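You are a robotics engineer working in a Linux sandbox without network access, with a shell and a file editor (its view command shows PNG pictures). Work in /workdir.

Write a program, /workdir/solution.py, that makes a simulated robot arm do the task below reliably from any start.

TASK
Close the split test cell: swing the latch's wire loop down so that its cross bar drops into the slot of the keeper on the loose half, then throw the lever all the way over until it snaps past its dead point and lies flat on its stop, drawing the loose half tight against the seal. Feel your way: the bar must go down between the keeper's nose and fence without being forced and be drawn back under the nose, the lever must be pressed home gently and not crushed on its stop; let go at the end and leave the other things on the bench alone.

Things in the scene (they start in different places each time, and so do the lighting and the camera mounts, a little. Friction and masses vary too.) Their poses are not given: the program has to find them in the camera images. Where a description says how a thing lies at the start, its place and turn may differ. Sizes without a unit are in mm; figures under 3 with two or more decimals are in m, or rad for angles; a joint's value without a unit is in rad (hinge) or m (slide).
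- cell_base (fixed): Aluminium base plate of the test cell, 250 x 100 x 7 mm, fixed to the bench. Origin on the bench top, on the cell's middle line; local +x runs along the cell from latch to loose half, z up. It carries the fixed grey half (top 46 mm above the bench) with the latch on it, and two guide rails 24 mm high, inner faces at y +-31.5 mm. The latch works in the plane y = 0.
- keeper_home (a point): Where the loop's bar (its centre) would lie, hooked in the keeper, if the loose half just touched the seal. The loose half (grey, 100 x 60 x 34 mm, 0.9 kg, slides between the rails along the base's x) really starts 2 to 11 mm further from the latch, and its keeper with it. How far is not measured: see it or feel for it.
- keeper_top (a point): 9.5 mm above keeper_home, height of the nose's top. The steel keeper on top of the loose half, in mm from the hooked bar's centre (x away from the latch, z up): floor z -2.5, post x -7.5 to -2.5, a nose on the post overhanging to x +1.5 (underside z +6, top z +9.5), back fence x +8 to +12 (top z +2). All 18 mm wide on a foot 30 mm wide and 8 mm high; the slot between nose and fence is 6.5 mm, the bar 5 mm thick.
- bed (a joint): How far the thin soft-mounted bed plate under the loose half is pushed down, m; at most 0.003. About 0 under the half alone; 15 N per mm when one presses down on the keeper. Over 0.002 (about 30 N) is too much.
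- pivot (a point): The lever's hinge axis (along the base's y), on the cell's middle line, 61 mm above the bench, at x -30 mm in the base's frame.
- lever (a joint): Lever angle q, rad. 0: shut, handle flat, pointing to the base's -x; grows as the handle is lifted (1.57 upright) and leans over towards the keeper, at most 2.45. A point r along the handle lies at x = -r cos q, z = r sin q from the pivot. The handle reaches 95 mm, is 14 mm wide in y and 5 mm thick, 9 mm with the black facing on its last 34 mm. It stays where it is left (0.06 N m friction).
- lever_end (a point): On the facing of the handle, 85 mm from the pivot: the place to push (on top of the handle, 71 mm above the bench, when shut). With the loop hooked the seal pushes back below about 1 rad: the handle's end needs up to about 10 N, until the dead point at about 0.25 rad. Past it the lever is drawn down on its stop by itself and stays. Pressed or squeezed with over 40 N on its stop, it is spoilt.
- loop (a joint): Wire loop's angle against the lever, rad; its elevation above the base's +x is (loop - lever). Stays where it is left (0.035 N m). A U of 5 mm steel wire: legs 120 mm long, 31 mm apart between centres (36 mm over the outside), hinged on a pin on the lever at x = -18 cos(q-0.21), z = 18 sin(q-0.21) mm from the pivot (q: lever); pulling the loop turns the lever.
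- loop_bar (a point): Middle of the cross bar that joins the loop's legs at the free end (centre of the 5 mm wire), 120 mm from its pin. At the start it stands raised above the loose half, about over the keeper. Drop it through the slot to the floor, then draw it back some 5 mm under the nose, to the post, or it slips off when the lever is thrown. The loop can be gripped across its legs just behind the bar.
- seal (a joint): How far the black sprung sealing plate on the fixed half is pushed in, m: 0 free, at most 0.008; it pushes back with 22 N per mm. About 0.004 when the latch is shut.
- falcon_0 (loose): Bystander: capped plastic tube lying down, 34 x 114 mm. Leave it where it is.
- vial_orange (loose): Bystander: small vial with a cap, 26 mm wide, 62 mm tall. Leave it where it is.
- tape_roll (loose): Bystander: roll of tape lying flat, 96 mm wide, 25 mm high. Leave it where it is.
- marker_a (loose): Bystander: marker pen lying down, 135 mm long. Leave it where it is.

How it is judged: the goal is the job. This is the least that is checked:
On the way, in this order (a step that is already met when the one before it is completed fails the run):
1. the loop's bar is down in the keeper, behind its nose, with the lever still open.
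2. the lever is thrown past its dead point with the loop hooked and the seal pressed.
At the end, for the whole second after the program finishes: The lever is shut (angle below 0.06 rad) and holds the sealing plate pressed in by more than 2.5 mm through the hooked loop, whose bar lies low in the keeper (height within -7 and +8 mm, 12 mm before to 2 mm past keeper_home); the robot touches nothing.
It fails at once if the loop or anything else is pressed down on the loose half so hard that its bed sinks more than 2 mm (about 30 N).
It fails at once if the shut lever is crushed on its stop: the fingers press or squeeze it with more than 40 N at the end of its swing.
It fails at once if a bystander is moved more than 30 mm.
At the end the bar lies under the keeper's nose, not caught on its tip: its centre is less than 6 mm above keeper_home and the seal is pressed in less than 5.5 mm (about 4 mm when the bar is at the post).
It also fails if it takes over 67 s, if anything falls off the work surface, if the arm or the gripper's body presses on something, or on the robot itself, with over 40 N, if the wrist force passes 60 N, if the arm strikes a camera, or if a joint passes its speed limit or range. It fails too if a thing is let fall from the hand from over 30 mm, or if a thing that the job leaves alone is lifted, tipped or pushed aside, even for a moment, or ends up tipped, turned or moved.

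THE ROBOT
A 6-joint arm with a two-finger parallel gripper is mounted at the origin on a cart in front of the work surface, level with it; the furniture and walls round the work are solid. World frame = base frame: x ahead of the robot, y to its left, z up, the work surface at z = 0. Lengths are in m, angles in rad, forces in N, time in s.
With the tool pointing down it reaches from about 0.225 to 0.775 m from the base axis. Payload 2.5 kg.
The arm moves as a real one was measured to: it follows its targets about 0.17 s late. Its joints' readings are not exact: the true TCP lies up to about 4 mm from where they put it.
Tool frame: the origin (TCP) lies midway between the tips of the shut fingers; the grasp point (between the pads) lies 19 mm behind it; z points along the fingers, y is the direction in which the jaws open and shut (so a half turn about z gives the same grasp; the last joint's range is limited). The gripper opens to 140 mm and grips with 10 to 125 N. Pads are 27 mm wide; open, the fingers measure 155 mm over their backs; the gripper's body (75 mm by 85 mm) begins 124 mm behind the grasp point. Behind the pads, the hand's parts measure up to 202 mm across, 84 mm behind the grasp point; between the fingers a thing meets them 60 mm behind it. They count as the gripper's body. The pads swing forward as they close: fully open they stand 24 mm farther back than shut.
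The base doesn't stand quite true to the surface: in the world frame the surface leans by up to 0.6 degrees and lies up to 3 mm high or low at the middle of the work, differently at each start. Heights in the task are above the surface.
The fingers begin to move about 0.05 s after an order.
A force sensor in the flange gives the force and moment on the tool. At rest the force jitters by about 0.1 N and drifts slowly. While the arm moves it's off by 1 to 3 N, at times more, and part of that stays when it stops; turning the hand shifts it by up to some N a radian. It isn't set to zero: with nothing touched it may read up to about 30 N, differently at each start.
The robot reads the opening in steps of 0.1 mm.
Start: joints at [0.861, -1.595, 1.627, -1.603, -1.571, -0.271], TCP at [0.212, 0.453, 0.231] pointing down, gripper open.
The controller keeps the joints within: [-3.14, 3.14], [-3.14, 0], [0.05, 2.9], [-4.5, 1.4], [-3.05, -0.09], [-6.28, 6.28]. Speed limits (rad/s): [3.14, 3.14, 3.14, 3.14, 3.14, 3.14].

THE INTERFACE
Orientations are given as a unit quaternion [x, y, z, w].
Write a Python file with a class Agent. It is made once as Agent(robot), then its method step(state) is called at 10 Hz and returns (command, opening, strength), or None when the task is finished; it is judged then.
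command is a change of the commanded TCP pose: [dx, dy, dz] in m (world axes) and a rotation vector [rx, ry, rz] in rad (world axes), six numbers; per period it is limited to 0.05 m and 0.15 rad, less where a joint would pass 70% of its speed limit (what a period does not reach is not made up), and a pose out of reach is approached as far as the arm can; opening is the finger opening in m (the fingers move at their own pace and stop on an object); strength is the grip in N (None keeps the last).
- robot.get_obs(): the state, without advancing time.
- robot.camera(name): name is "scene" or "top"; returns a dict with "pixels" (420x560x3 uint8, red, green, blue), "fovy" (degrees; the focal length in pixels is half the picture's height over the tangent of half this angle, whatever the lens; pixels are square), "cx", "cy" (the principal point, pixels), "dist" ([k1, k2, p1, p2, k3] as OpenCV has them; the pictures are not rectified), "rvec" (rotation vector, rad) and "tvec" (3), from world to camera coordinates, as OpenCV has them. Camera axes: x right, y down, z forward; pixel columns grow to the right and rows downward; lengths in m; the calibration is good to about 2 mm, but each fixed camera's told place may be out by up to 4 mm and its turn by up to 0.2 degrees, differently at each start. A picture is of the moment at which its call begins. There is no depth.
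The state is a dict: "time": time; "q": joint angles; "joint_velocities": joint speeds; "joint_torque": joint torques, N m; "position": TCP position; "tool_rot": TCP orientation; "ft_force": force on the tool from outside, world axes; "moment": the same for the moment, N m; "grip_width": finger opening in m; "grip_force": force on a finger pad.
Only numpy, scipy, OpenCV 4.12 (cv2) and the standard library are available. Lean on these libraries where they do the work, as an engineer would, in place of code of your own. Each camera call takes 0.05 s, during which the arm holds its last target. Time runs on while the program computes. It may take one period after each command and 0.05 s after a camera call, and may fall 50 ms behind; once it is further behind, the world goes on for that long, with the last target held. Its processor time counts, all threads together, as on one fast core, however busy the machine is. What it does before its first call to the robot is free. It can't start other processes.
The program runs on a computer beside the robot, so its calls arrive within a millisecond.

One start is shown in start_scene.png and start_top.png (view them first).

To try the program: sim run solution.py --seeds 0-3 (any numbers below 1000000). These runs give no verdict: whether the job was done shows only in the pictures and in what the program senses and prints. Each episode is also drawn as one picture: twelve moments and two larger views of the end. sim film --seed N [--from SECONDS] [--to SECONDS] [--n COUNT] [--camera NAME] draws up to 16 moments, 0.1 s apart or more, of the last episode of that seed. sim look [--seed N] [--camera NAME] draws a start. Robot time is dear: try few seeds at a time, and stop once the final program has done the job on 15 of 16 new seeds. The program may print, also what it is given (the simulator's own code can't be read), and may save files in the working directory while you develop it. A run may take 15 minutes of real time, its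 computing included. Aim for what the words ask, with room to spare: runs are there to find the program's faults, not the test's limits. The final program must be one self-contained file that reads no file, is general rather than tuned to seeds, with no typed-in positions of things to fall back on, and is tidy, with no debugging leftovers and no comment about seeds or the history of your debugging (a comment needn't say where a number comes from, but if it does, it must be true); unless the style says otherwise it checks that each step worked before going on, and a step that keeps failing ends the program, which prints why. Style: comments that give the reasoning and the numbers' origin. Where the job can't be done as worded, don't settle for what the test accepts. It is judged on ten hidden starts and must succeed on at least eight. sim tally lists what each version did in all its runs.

View /workdir/start_scene.png

View /workdir/start_top.png

```bash
cd /workdir; ls -la; sim --help; sim run --help; sim film --help; sim look --help; nproc; python3 -c "import matplotlib; print(matplotlib.__version__)"
```

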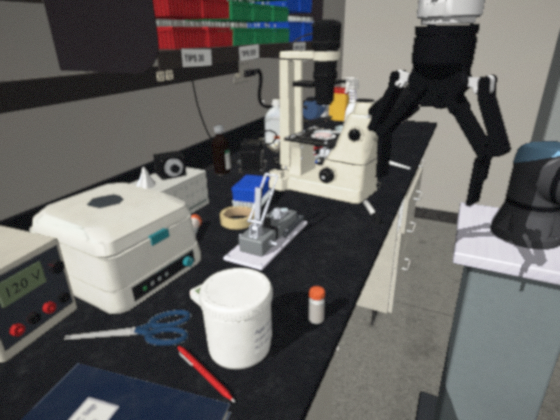

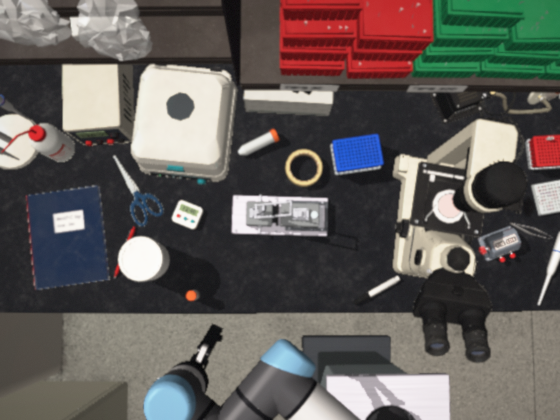

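```text
total 692
drwxr-xr-x  3 agent agent   4096 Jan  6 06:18 .
drwxr-xr-x 23 root  root    4096 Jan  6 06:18 ..
drwxr-xr-x  2 agent agent   4096 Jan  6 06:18 pics
-rw-r--r--  1 agent agent 370152 Jan  1  1970 start_scene.png
-rw-r--r--  1 agent agent 319722 Jan  1  1970 start_top.png
usage: sim [-h] {run,look,film,tally} ...

positional arguments:
  {run,look,film,tally}

options:
  -h, --help            show this help message and exit
usage: sim run [-h] [--seeds SEEDS] [--film] program

positional arguments:
  program

options:
  -h, --help     show this help message and exit
  --seeds SEEDS
  --film
usage: sim film [-h] [--seed SEED] [--from START] [--to STOP] [--n N]
                [--camera CAMERA]

options:
  -h, --help       show this help message and exit
  --seed SEED
  --from START
  --to STOP
  --n N
  --camera CAMERA
usage: sim look [-h] [--seed SEED] [--camera CAMERA]

options:
  -h, --help       show this help message and exit
  --seed SEED
  --camera CAMERA
4
Traceback (most recent call last):
  File "<string>", line 1, in <module>
    import matplotlib; print(matplotlib.__version__)
    ^^^^^^^^^^^^^^^^^
ModuleNotFoundError: No module named 'matplotlib'
```

```bash
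cd /workdir; mkdir -p data; cat > grab.py <<'E'
import numpy as np, pickle, os, glob
class Agent:
    def __init__(s, robot): s.r=robot
    def step(s, st):
        d={n:[s.r.camera(n) for _ in range(3)] for n in ("scene","top")}
        d['st']=st
        k=len(glob.glob('/workdir/data/g*.pkl'))
        pickle.dump(d,open('/workdir/data/g%d.pkl'%k,'wb'))
        print(k,{n:{a:b for a,b in d[n][0].items() if a!='pixels'} for n in ("scene","top")}, st)
        return None
E
sim run grab.py --seeds 0-0; ls data pics; sim look --seed 1; sim look --seed 1 --camera foo
```

```text
seed 0: ran (1.6 s)
  peaks (forces smoothed over 0.04 s; joint_speed as a share of its limit): {'wrist_N': 0.02, 'joint_speed': 0.0}
  printed:
    0 {'scene': {'fovy': 57.11188412298668, 'cx': 278.03581550425724, 'cy': 204.0457513400158, 'dist': array([0.02429258, 0.        , 0.        , 0.        , 0.        ]), 'rvec': array([ 0.48858022, -2.38403055,  1.5597696 ]), 'tvec': array([0.59587924, 0.08198024, 0.96043689])}, 'top': {'fovy': 41.932812630360566, 'cx': 280.0090076581405, 'cy': 216.89433069438945, 'dist': array([-0.0587752,  0.       ,  0.       ,  0.       ,  0.       ]), 'rvec': array([ 2.16190638, -2.15356685,  0.12568759]), 'tvec': array([0.30564912, 0.56835933, 1.37003462])}} {'time': 0.0, 'q': array([ 0.8607  , -1.5945  ,  1.6272  , -1.6035  , -1.5708  , -0.271308]), 'joint_velocities': array([ 1.65959060e-04, -2.69195639e-04, -1.80053671e-03,  8.86986910e-04,
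           -1.46749493e-03, -7.26885749e-05]), 'joint_torque': array([ 7.60815649e-03, -2.28318066e+01, -2.36902189e+01, -2.67303921e+00,
           -2.38464958e-02,  1.59922345e-02]), 'position': array([0.21242451, 0.45264145, 0.23119886]), 'tool_rot': array([8.44050617e-01, 5.36263513e-01, 2.29086682e-06, 1.22398819e-06]), 'ft_force': array([ 3.23529288,  5.62669748, -9.38698347]), 'moment': array([ 0.13358546, -0.1788209 , -0.05985521]), 'grip_force': 0.0, 'grip_width': 0.14003000000000002}
1 run
data:
g0.pkl

pics:
picture: /workdir/pics/look_1.png
refused: cameras: scene, top
```

```bash
cd /workdir; sim run grab.py --seeds 1-11 | grep -v '^    \|^  ' ; ls data pics; cat > v.py <<'E'
import pickle,cv2,numpy as np
T=[];S=[];F=[]
for k in range(12):
    d=pickle.load(open(f'data/g{k}.pkl','rb'))
    for n in('scene','top'):
        c=d[n][0];R=cv2.Rodrigues(c['rvec'])[0];print(k,n,(-R.T@c['tvec']).round(3),round(c['fovy'],1),c['dist'][:2].round(3), np.std(d[n][0]['pixels'].astype(float)-d[n][1]['pixels'])/1.41)
    T.append(d['top'][0]['pixels']);S.append(d['scene'][0]['pixels'])
for n,L in(('T',T),('S',S)):
    cv2.imwrite(f'pics/{n}.png',np.vstack([np.hstack(L[i:i+3]) for i in range(0,12,3)])[:,:,::-1])
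E
python3 v.py
```

View /workdir/pics/T.png

View /workdir/pics/S.png

```text
seed 1: ran (1.6 s)
seed 2: ran (1.6 s)
seed 3: ran (1.6 s)
seed 4: ran (1.6 s)
seed 5: ran (1.6 s)
seed 6: ran (1.6 s)
seed 7: ran (1.6 s)
seed 8: ran (1.6 s)
seed 9: ran (1.6 s)
seed 10: ran (1.6 s)
seed 11: ran (1.6 s)
11 run
data:
g0.pkl
g1.pkl
g10.pkl
g11.pkl
g2.pkl
g3.pkl
g4.pkl
g5.pkl
g6.pkl
g7.pkl
g8.pkl
g9.pkl

pics:
look_1.png
0 scene [0.186 1.014 0.47 ] 57.1 [0.024 0.   ] 1.7438517118308667
0 top [0.399 0.302 1.429] 41.9 [-0.059  0.   ] 0.788931194137624
1 scene [0.205 1.035 0.47 ] 57.1 [0.024 0.   ] 1.8486459751186197
1 top [0.413 0.3   1.425] 41.9 [-0.059  0.   ] 0.8006393730749026
2 scene [0.186 1.025 0.474] 57.1 [0.024 0.   ] 1.9067128206184656
2 top [0.387 0.288 1.442] 41.9 [-0.059  0.   ] 0.8045654513772845
3 scene [0.181 1.012 0.478] 57.1 [0.024 0.   ] 1.8447562451256223
3 top [0.383 0.282 1.449] 41.9 [-0.059  0.   ] 0.8102260196732184
4 scene [0.2   1.038 0.492] 57.1 [0.024 0.   ] 1.9012623497750771
4 top [0.411 0.3   1.425] 41.9 [-0.059  0.   ] 0.7843365647236867
5 scene [0.192 1.039 0.471] 57.1 [0.024 0.   ] 2.0967770164991157
5 top [0.377 0.285 1.45 ] 41.9 [-0.059  0.   ] 0.792810958409797
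6 scene [0.207 1.042 0.495] 57.1 [0.024 0.   ] 1.8328458691578124
6 top [0.396 0.276 1.453] 41.9 [-0.059  0.   ] 0.7470625512912505
7 scene [0.17  1.018 0.467] 57.1 [0.024 0.   ] 1.921478763766778
7 top [0.396 0.297 1.421] 41.9 [-0.059  0.   ] 0.8028676070860444
8 scene [0.172 1.035 0.485] 57.1 [0.024 0.   ] 1.7772441187102908
8 top [0.38  0.306 1.441] 41.9 [-0.059  0.   ] 0.7910784562680009
9 scene [0.187 1.05  0.464] 57.1 [0.024 0.   ] 2.013191408644525
9 top [0.383 0.297 1.447] 41.9 [-0.059  0.   ] 0.7982346487485203
10 scene [0.176 1.034 0.47 ] 57.1 [0.024 0.   ] 1.7077506819119002
10 top [0.399 0.29  1.456] 41.9 [-0.059  0.   ] 0.7715384302398881
11 scene [0.172 1.042 0.479] 57.1 [0.024 0.   ] 1.994121213603646
11 top [0.373 0.301 1.417] 41.9 [-0.059  0.   ] 0.8167183517979367
```

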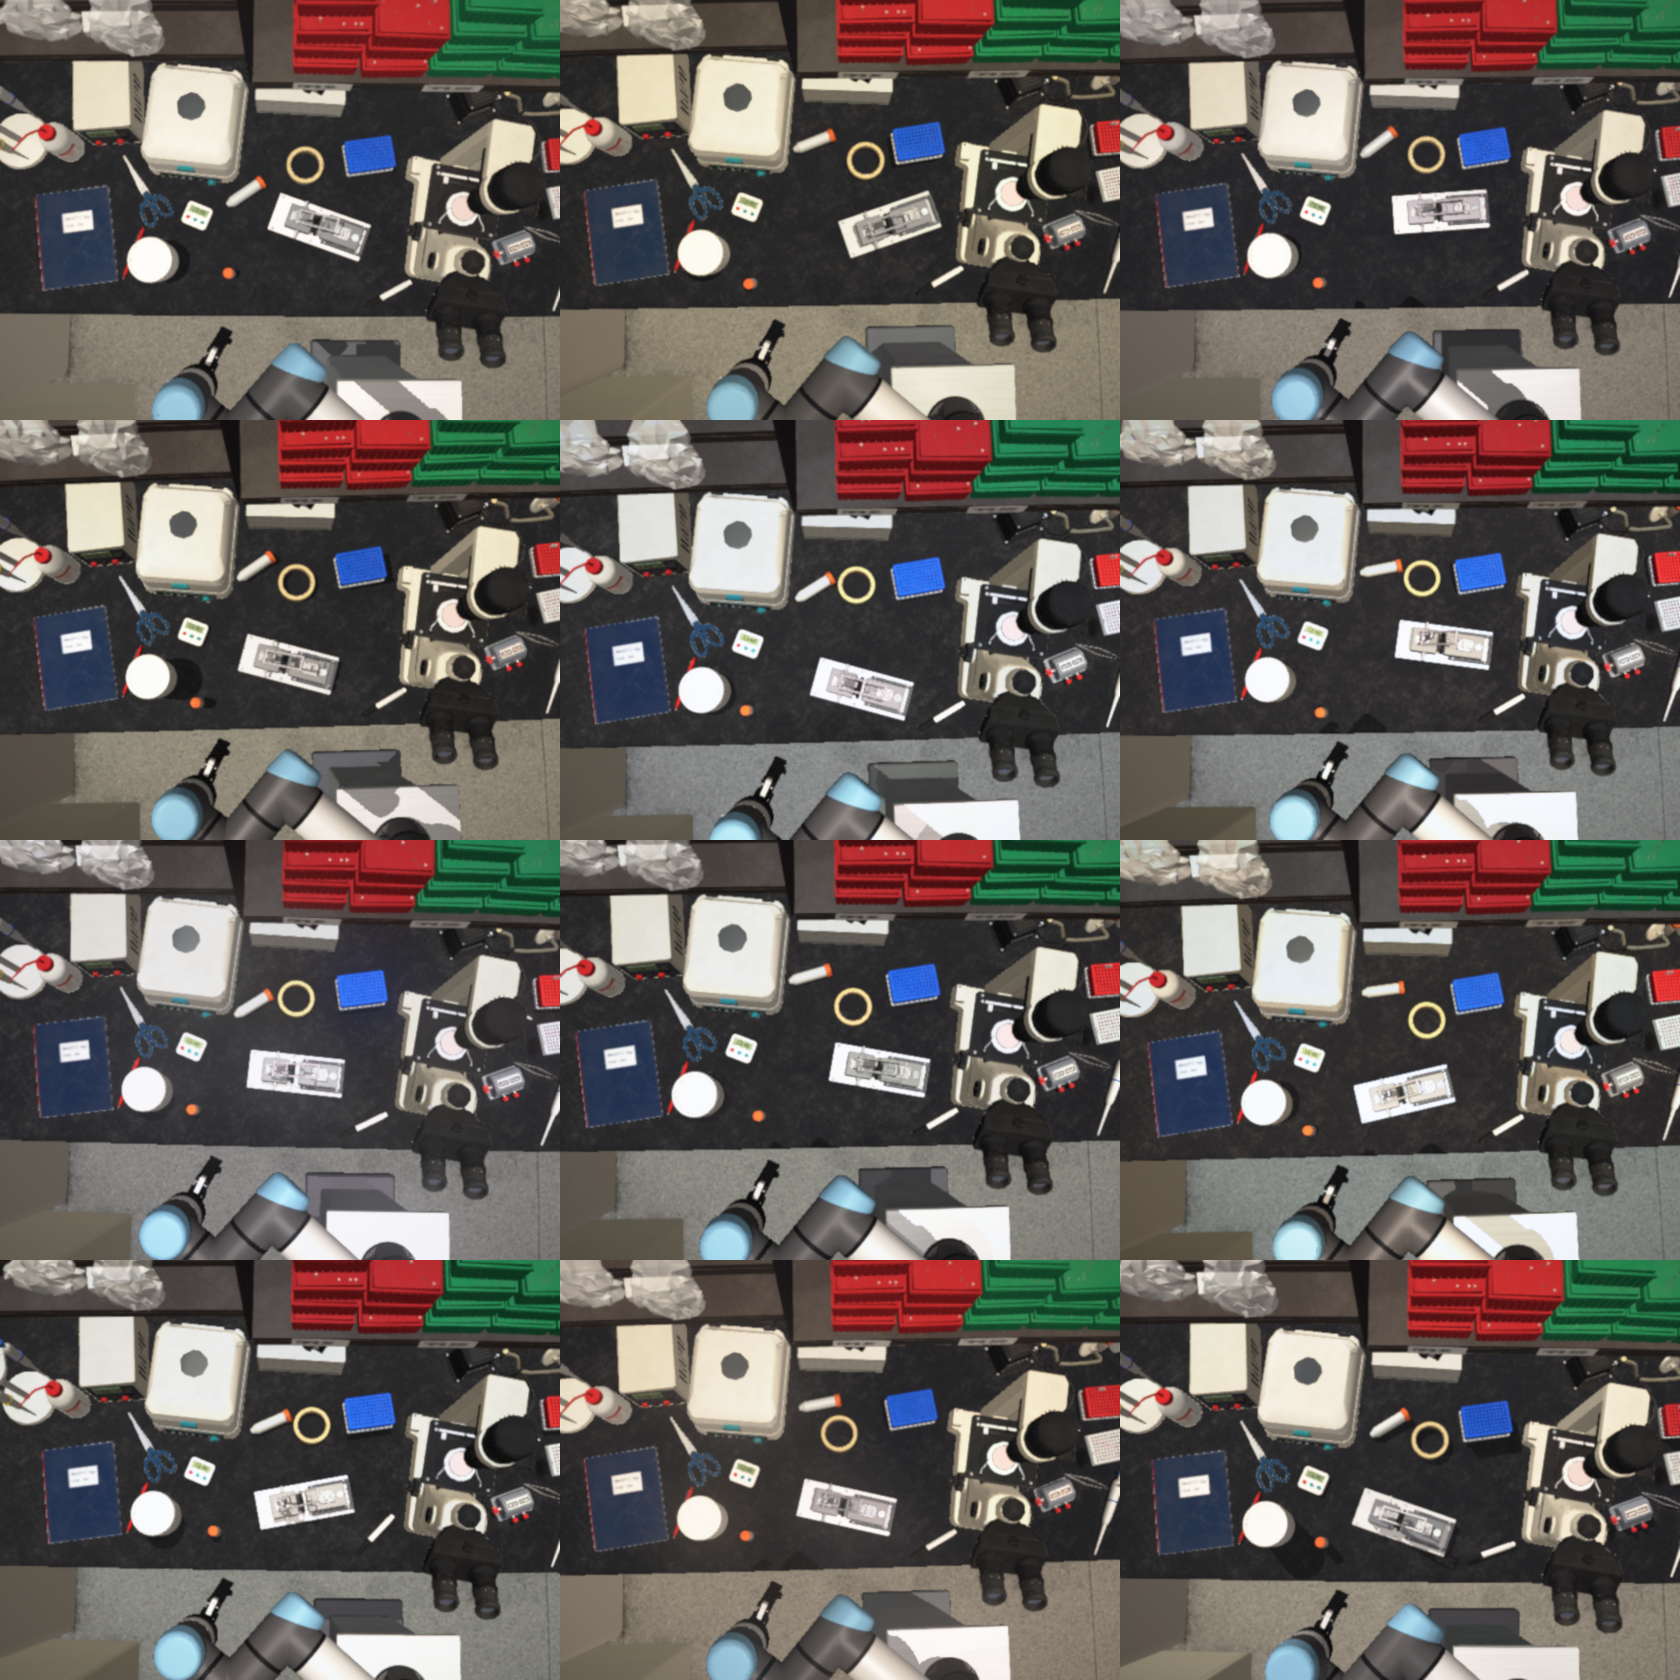

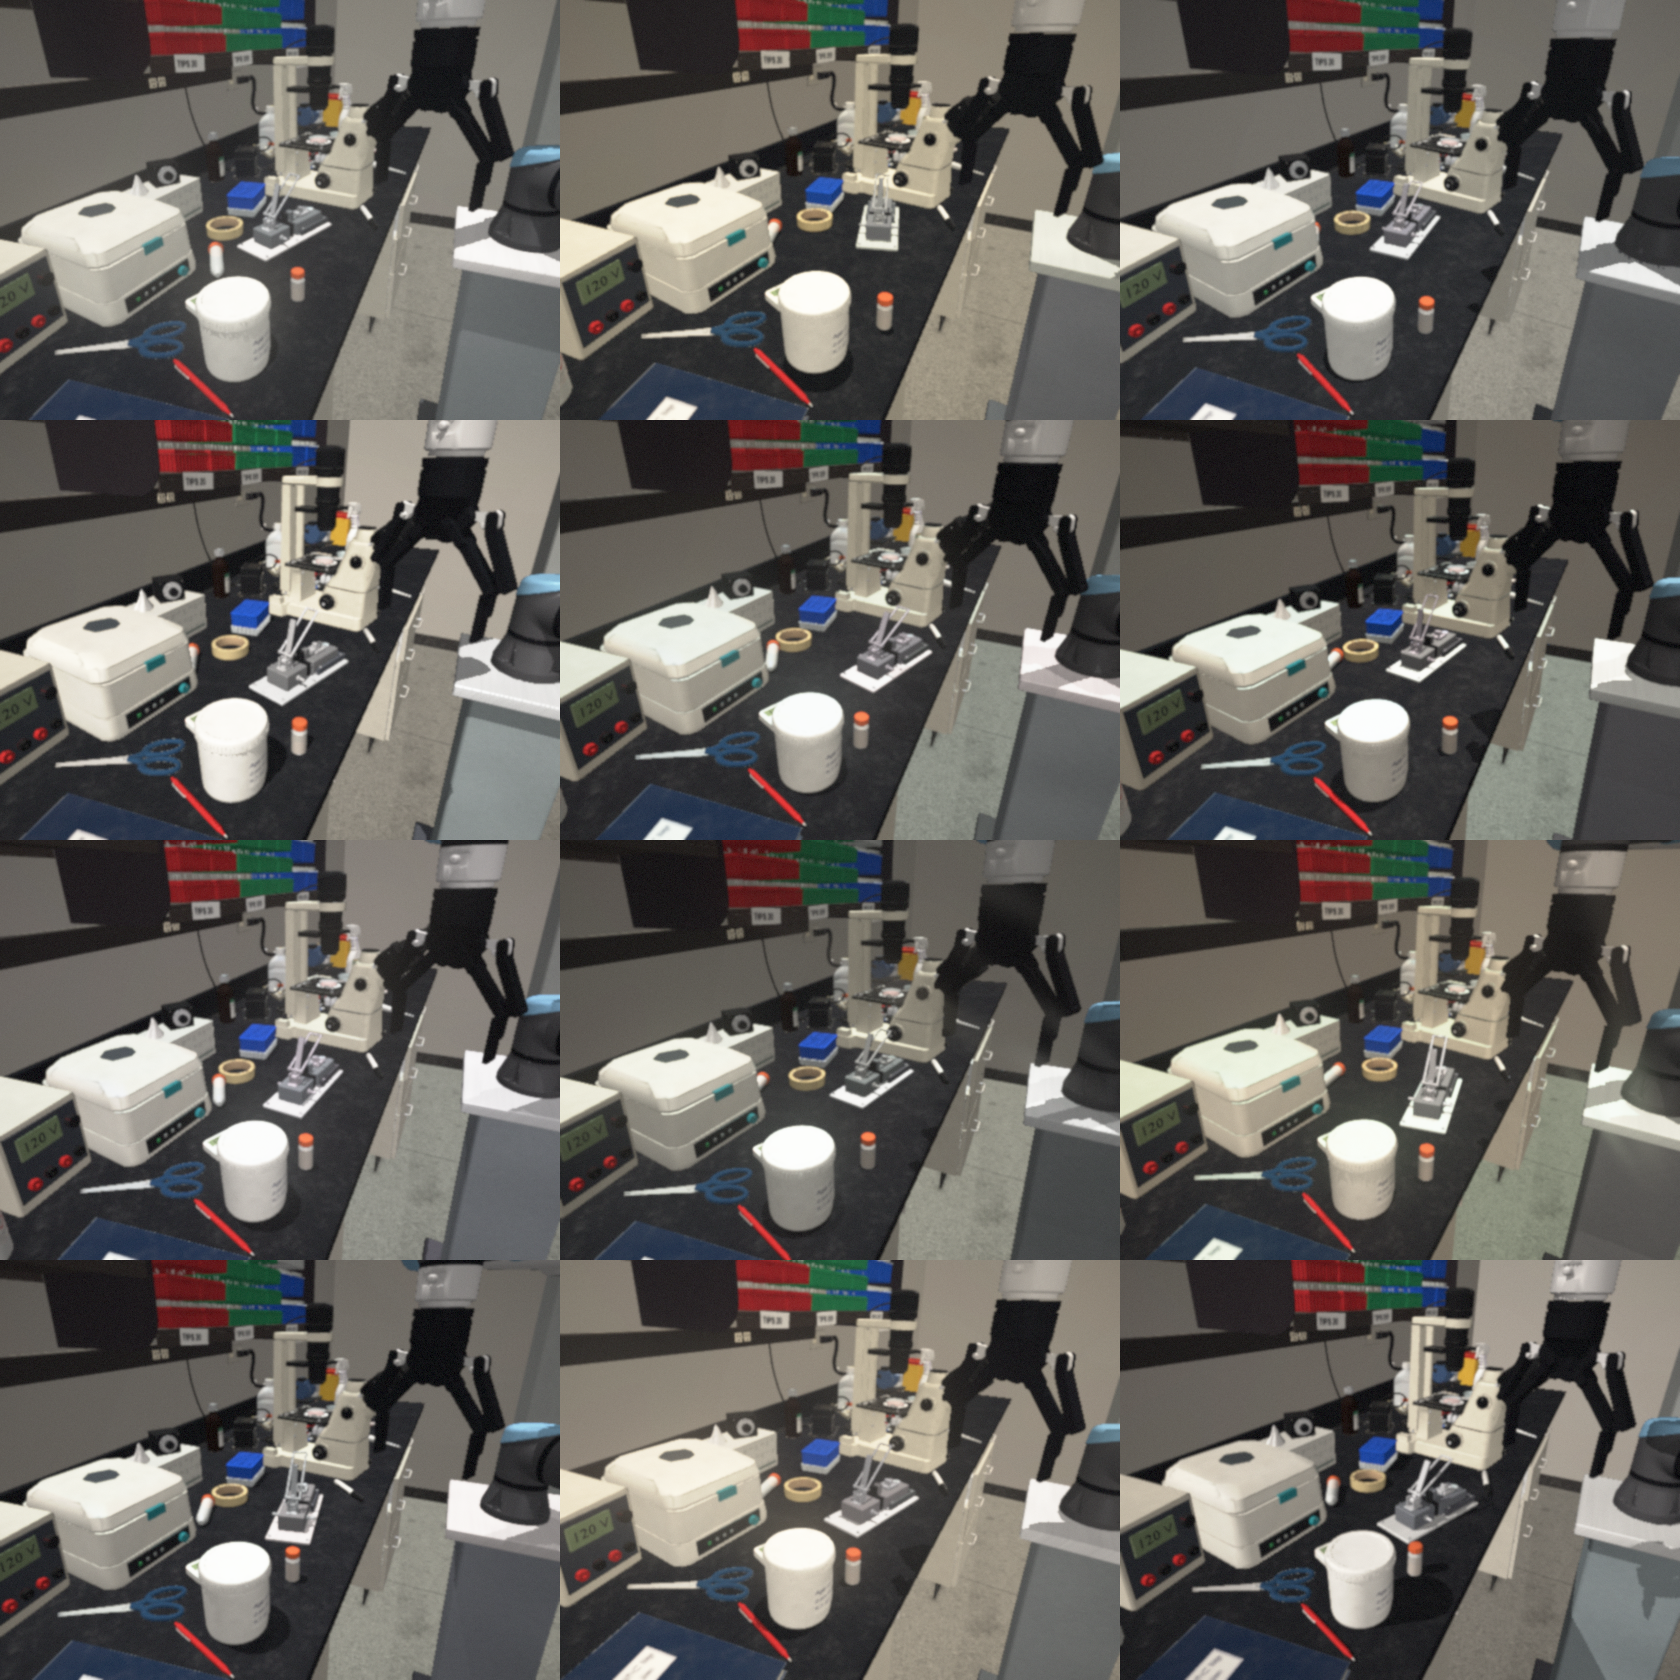

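```bash
cd /workdir; cat > v2.py <<'E'
import pickle,cv2,numpy as np
def proj(c,P):
    f=210/np.tan(np.radians(c['fovy'])/2);K=np.array([[f,0,c['cx']],[0,f,c['cy']],[0,0,1]])
    return cv2.projectPoints(np.array(P,float).reshape(-1,3),c['rvec'],c['tvec'],K,c['dist'])[0].reshape(-1,2)
T=[];S=[]
for k in range(12):
    d=pickle.load(open(f'data/g{k}.pkl','rb'))
    for n,L in(('scene',S),('top',T)):
        im=np.mean([c['pixels'] for c in d[n]],0).astype(np.float32)
        u=proj(d[n][0],[0.54,0.2,0.05])[0]
        p=cv2.getRectSubPix(im,(130,110),tuple(u))
        L.append(cv2.resize(p,None,fx=4.5,fy=4.5,interpolation=cv2.INTER_CUBIC).clip(0,255).astype(np.uint8))
for n,L in(('T',T),('S',S)):
    cv2.imwrite(f'pics/{n}.png',np.vstack([np.hstack(L[i:i+3]) for i in range(0,12,3)])[:,:,::-1])
E
python3 v2.py
```

View /workdir/pics/T.png

View /workdir/pics/S.png

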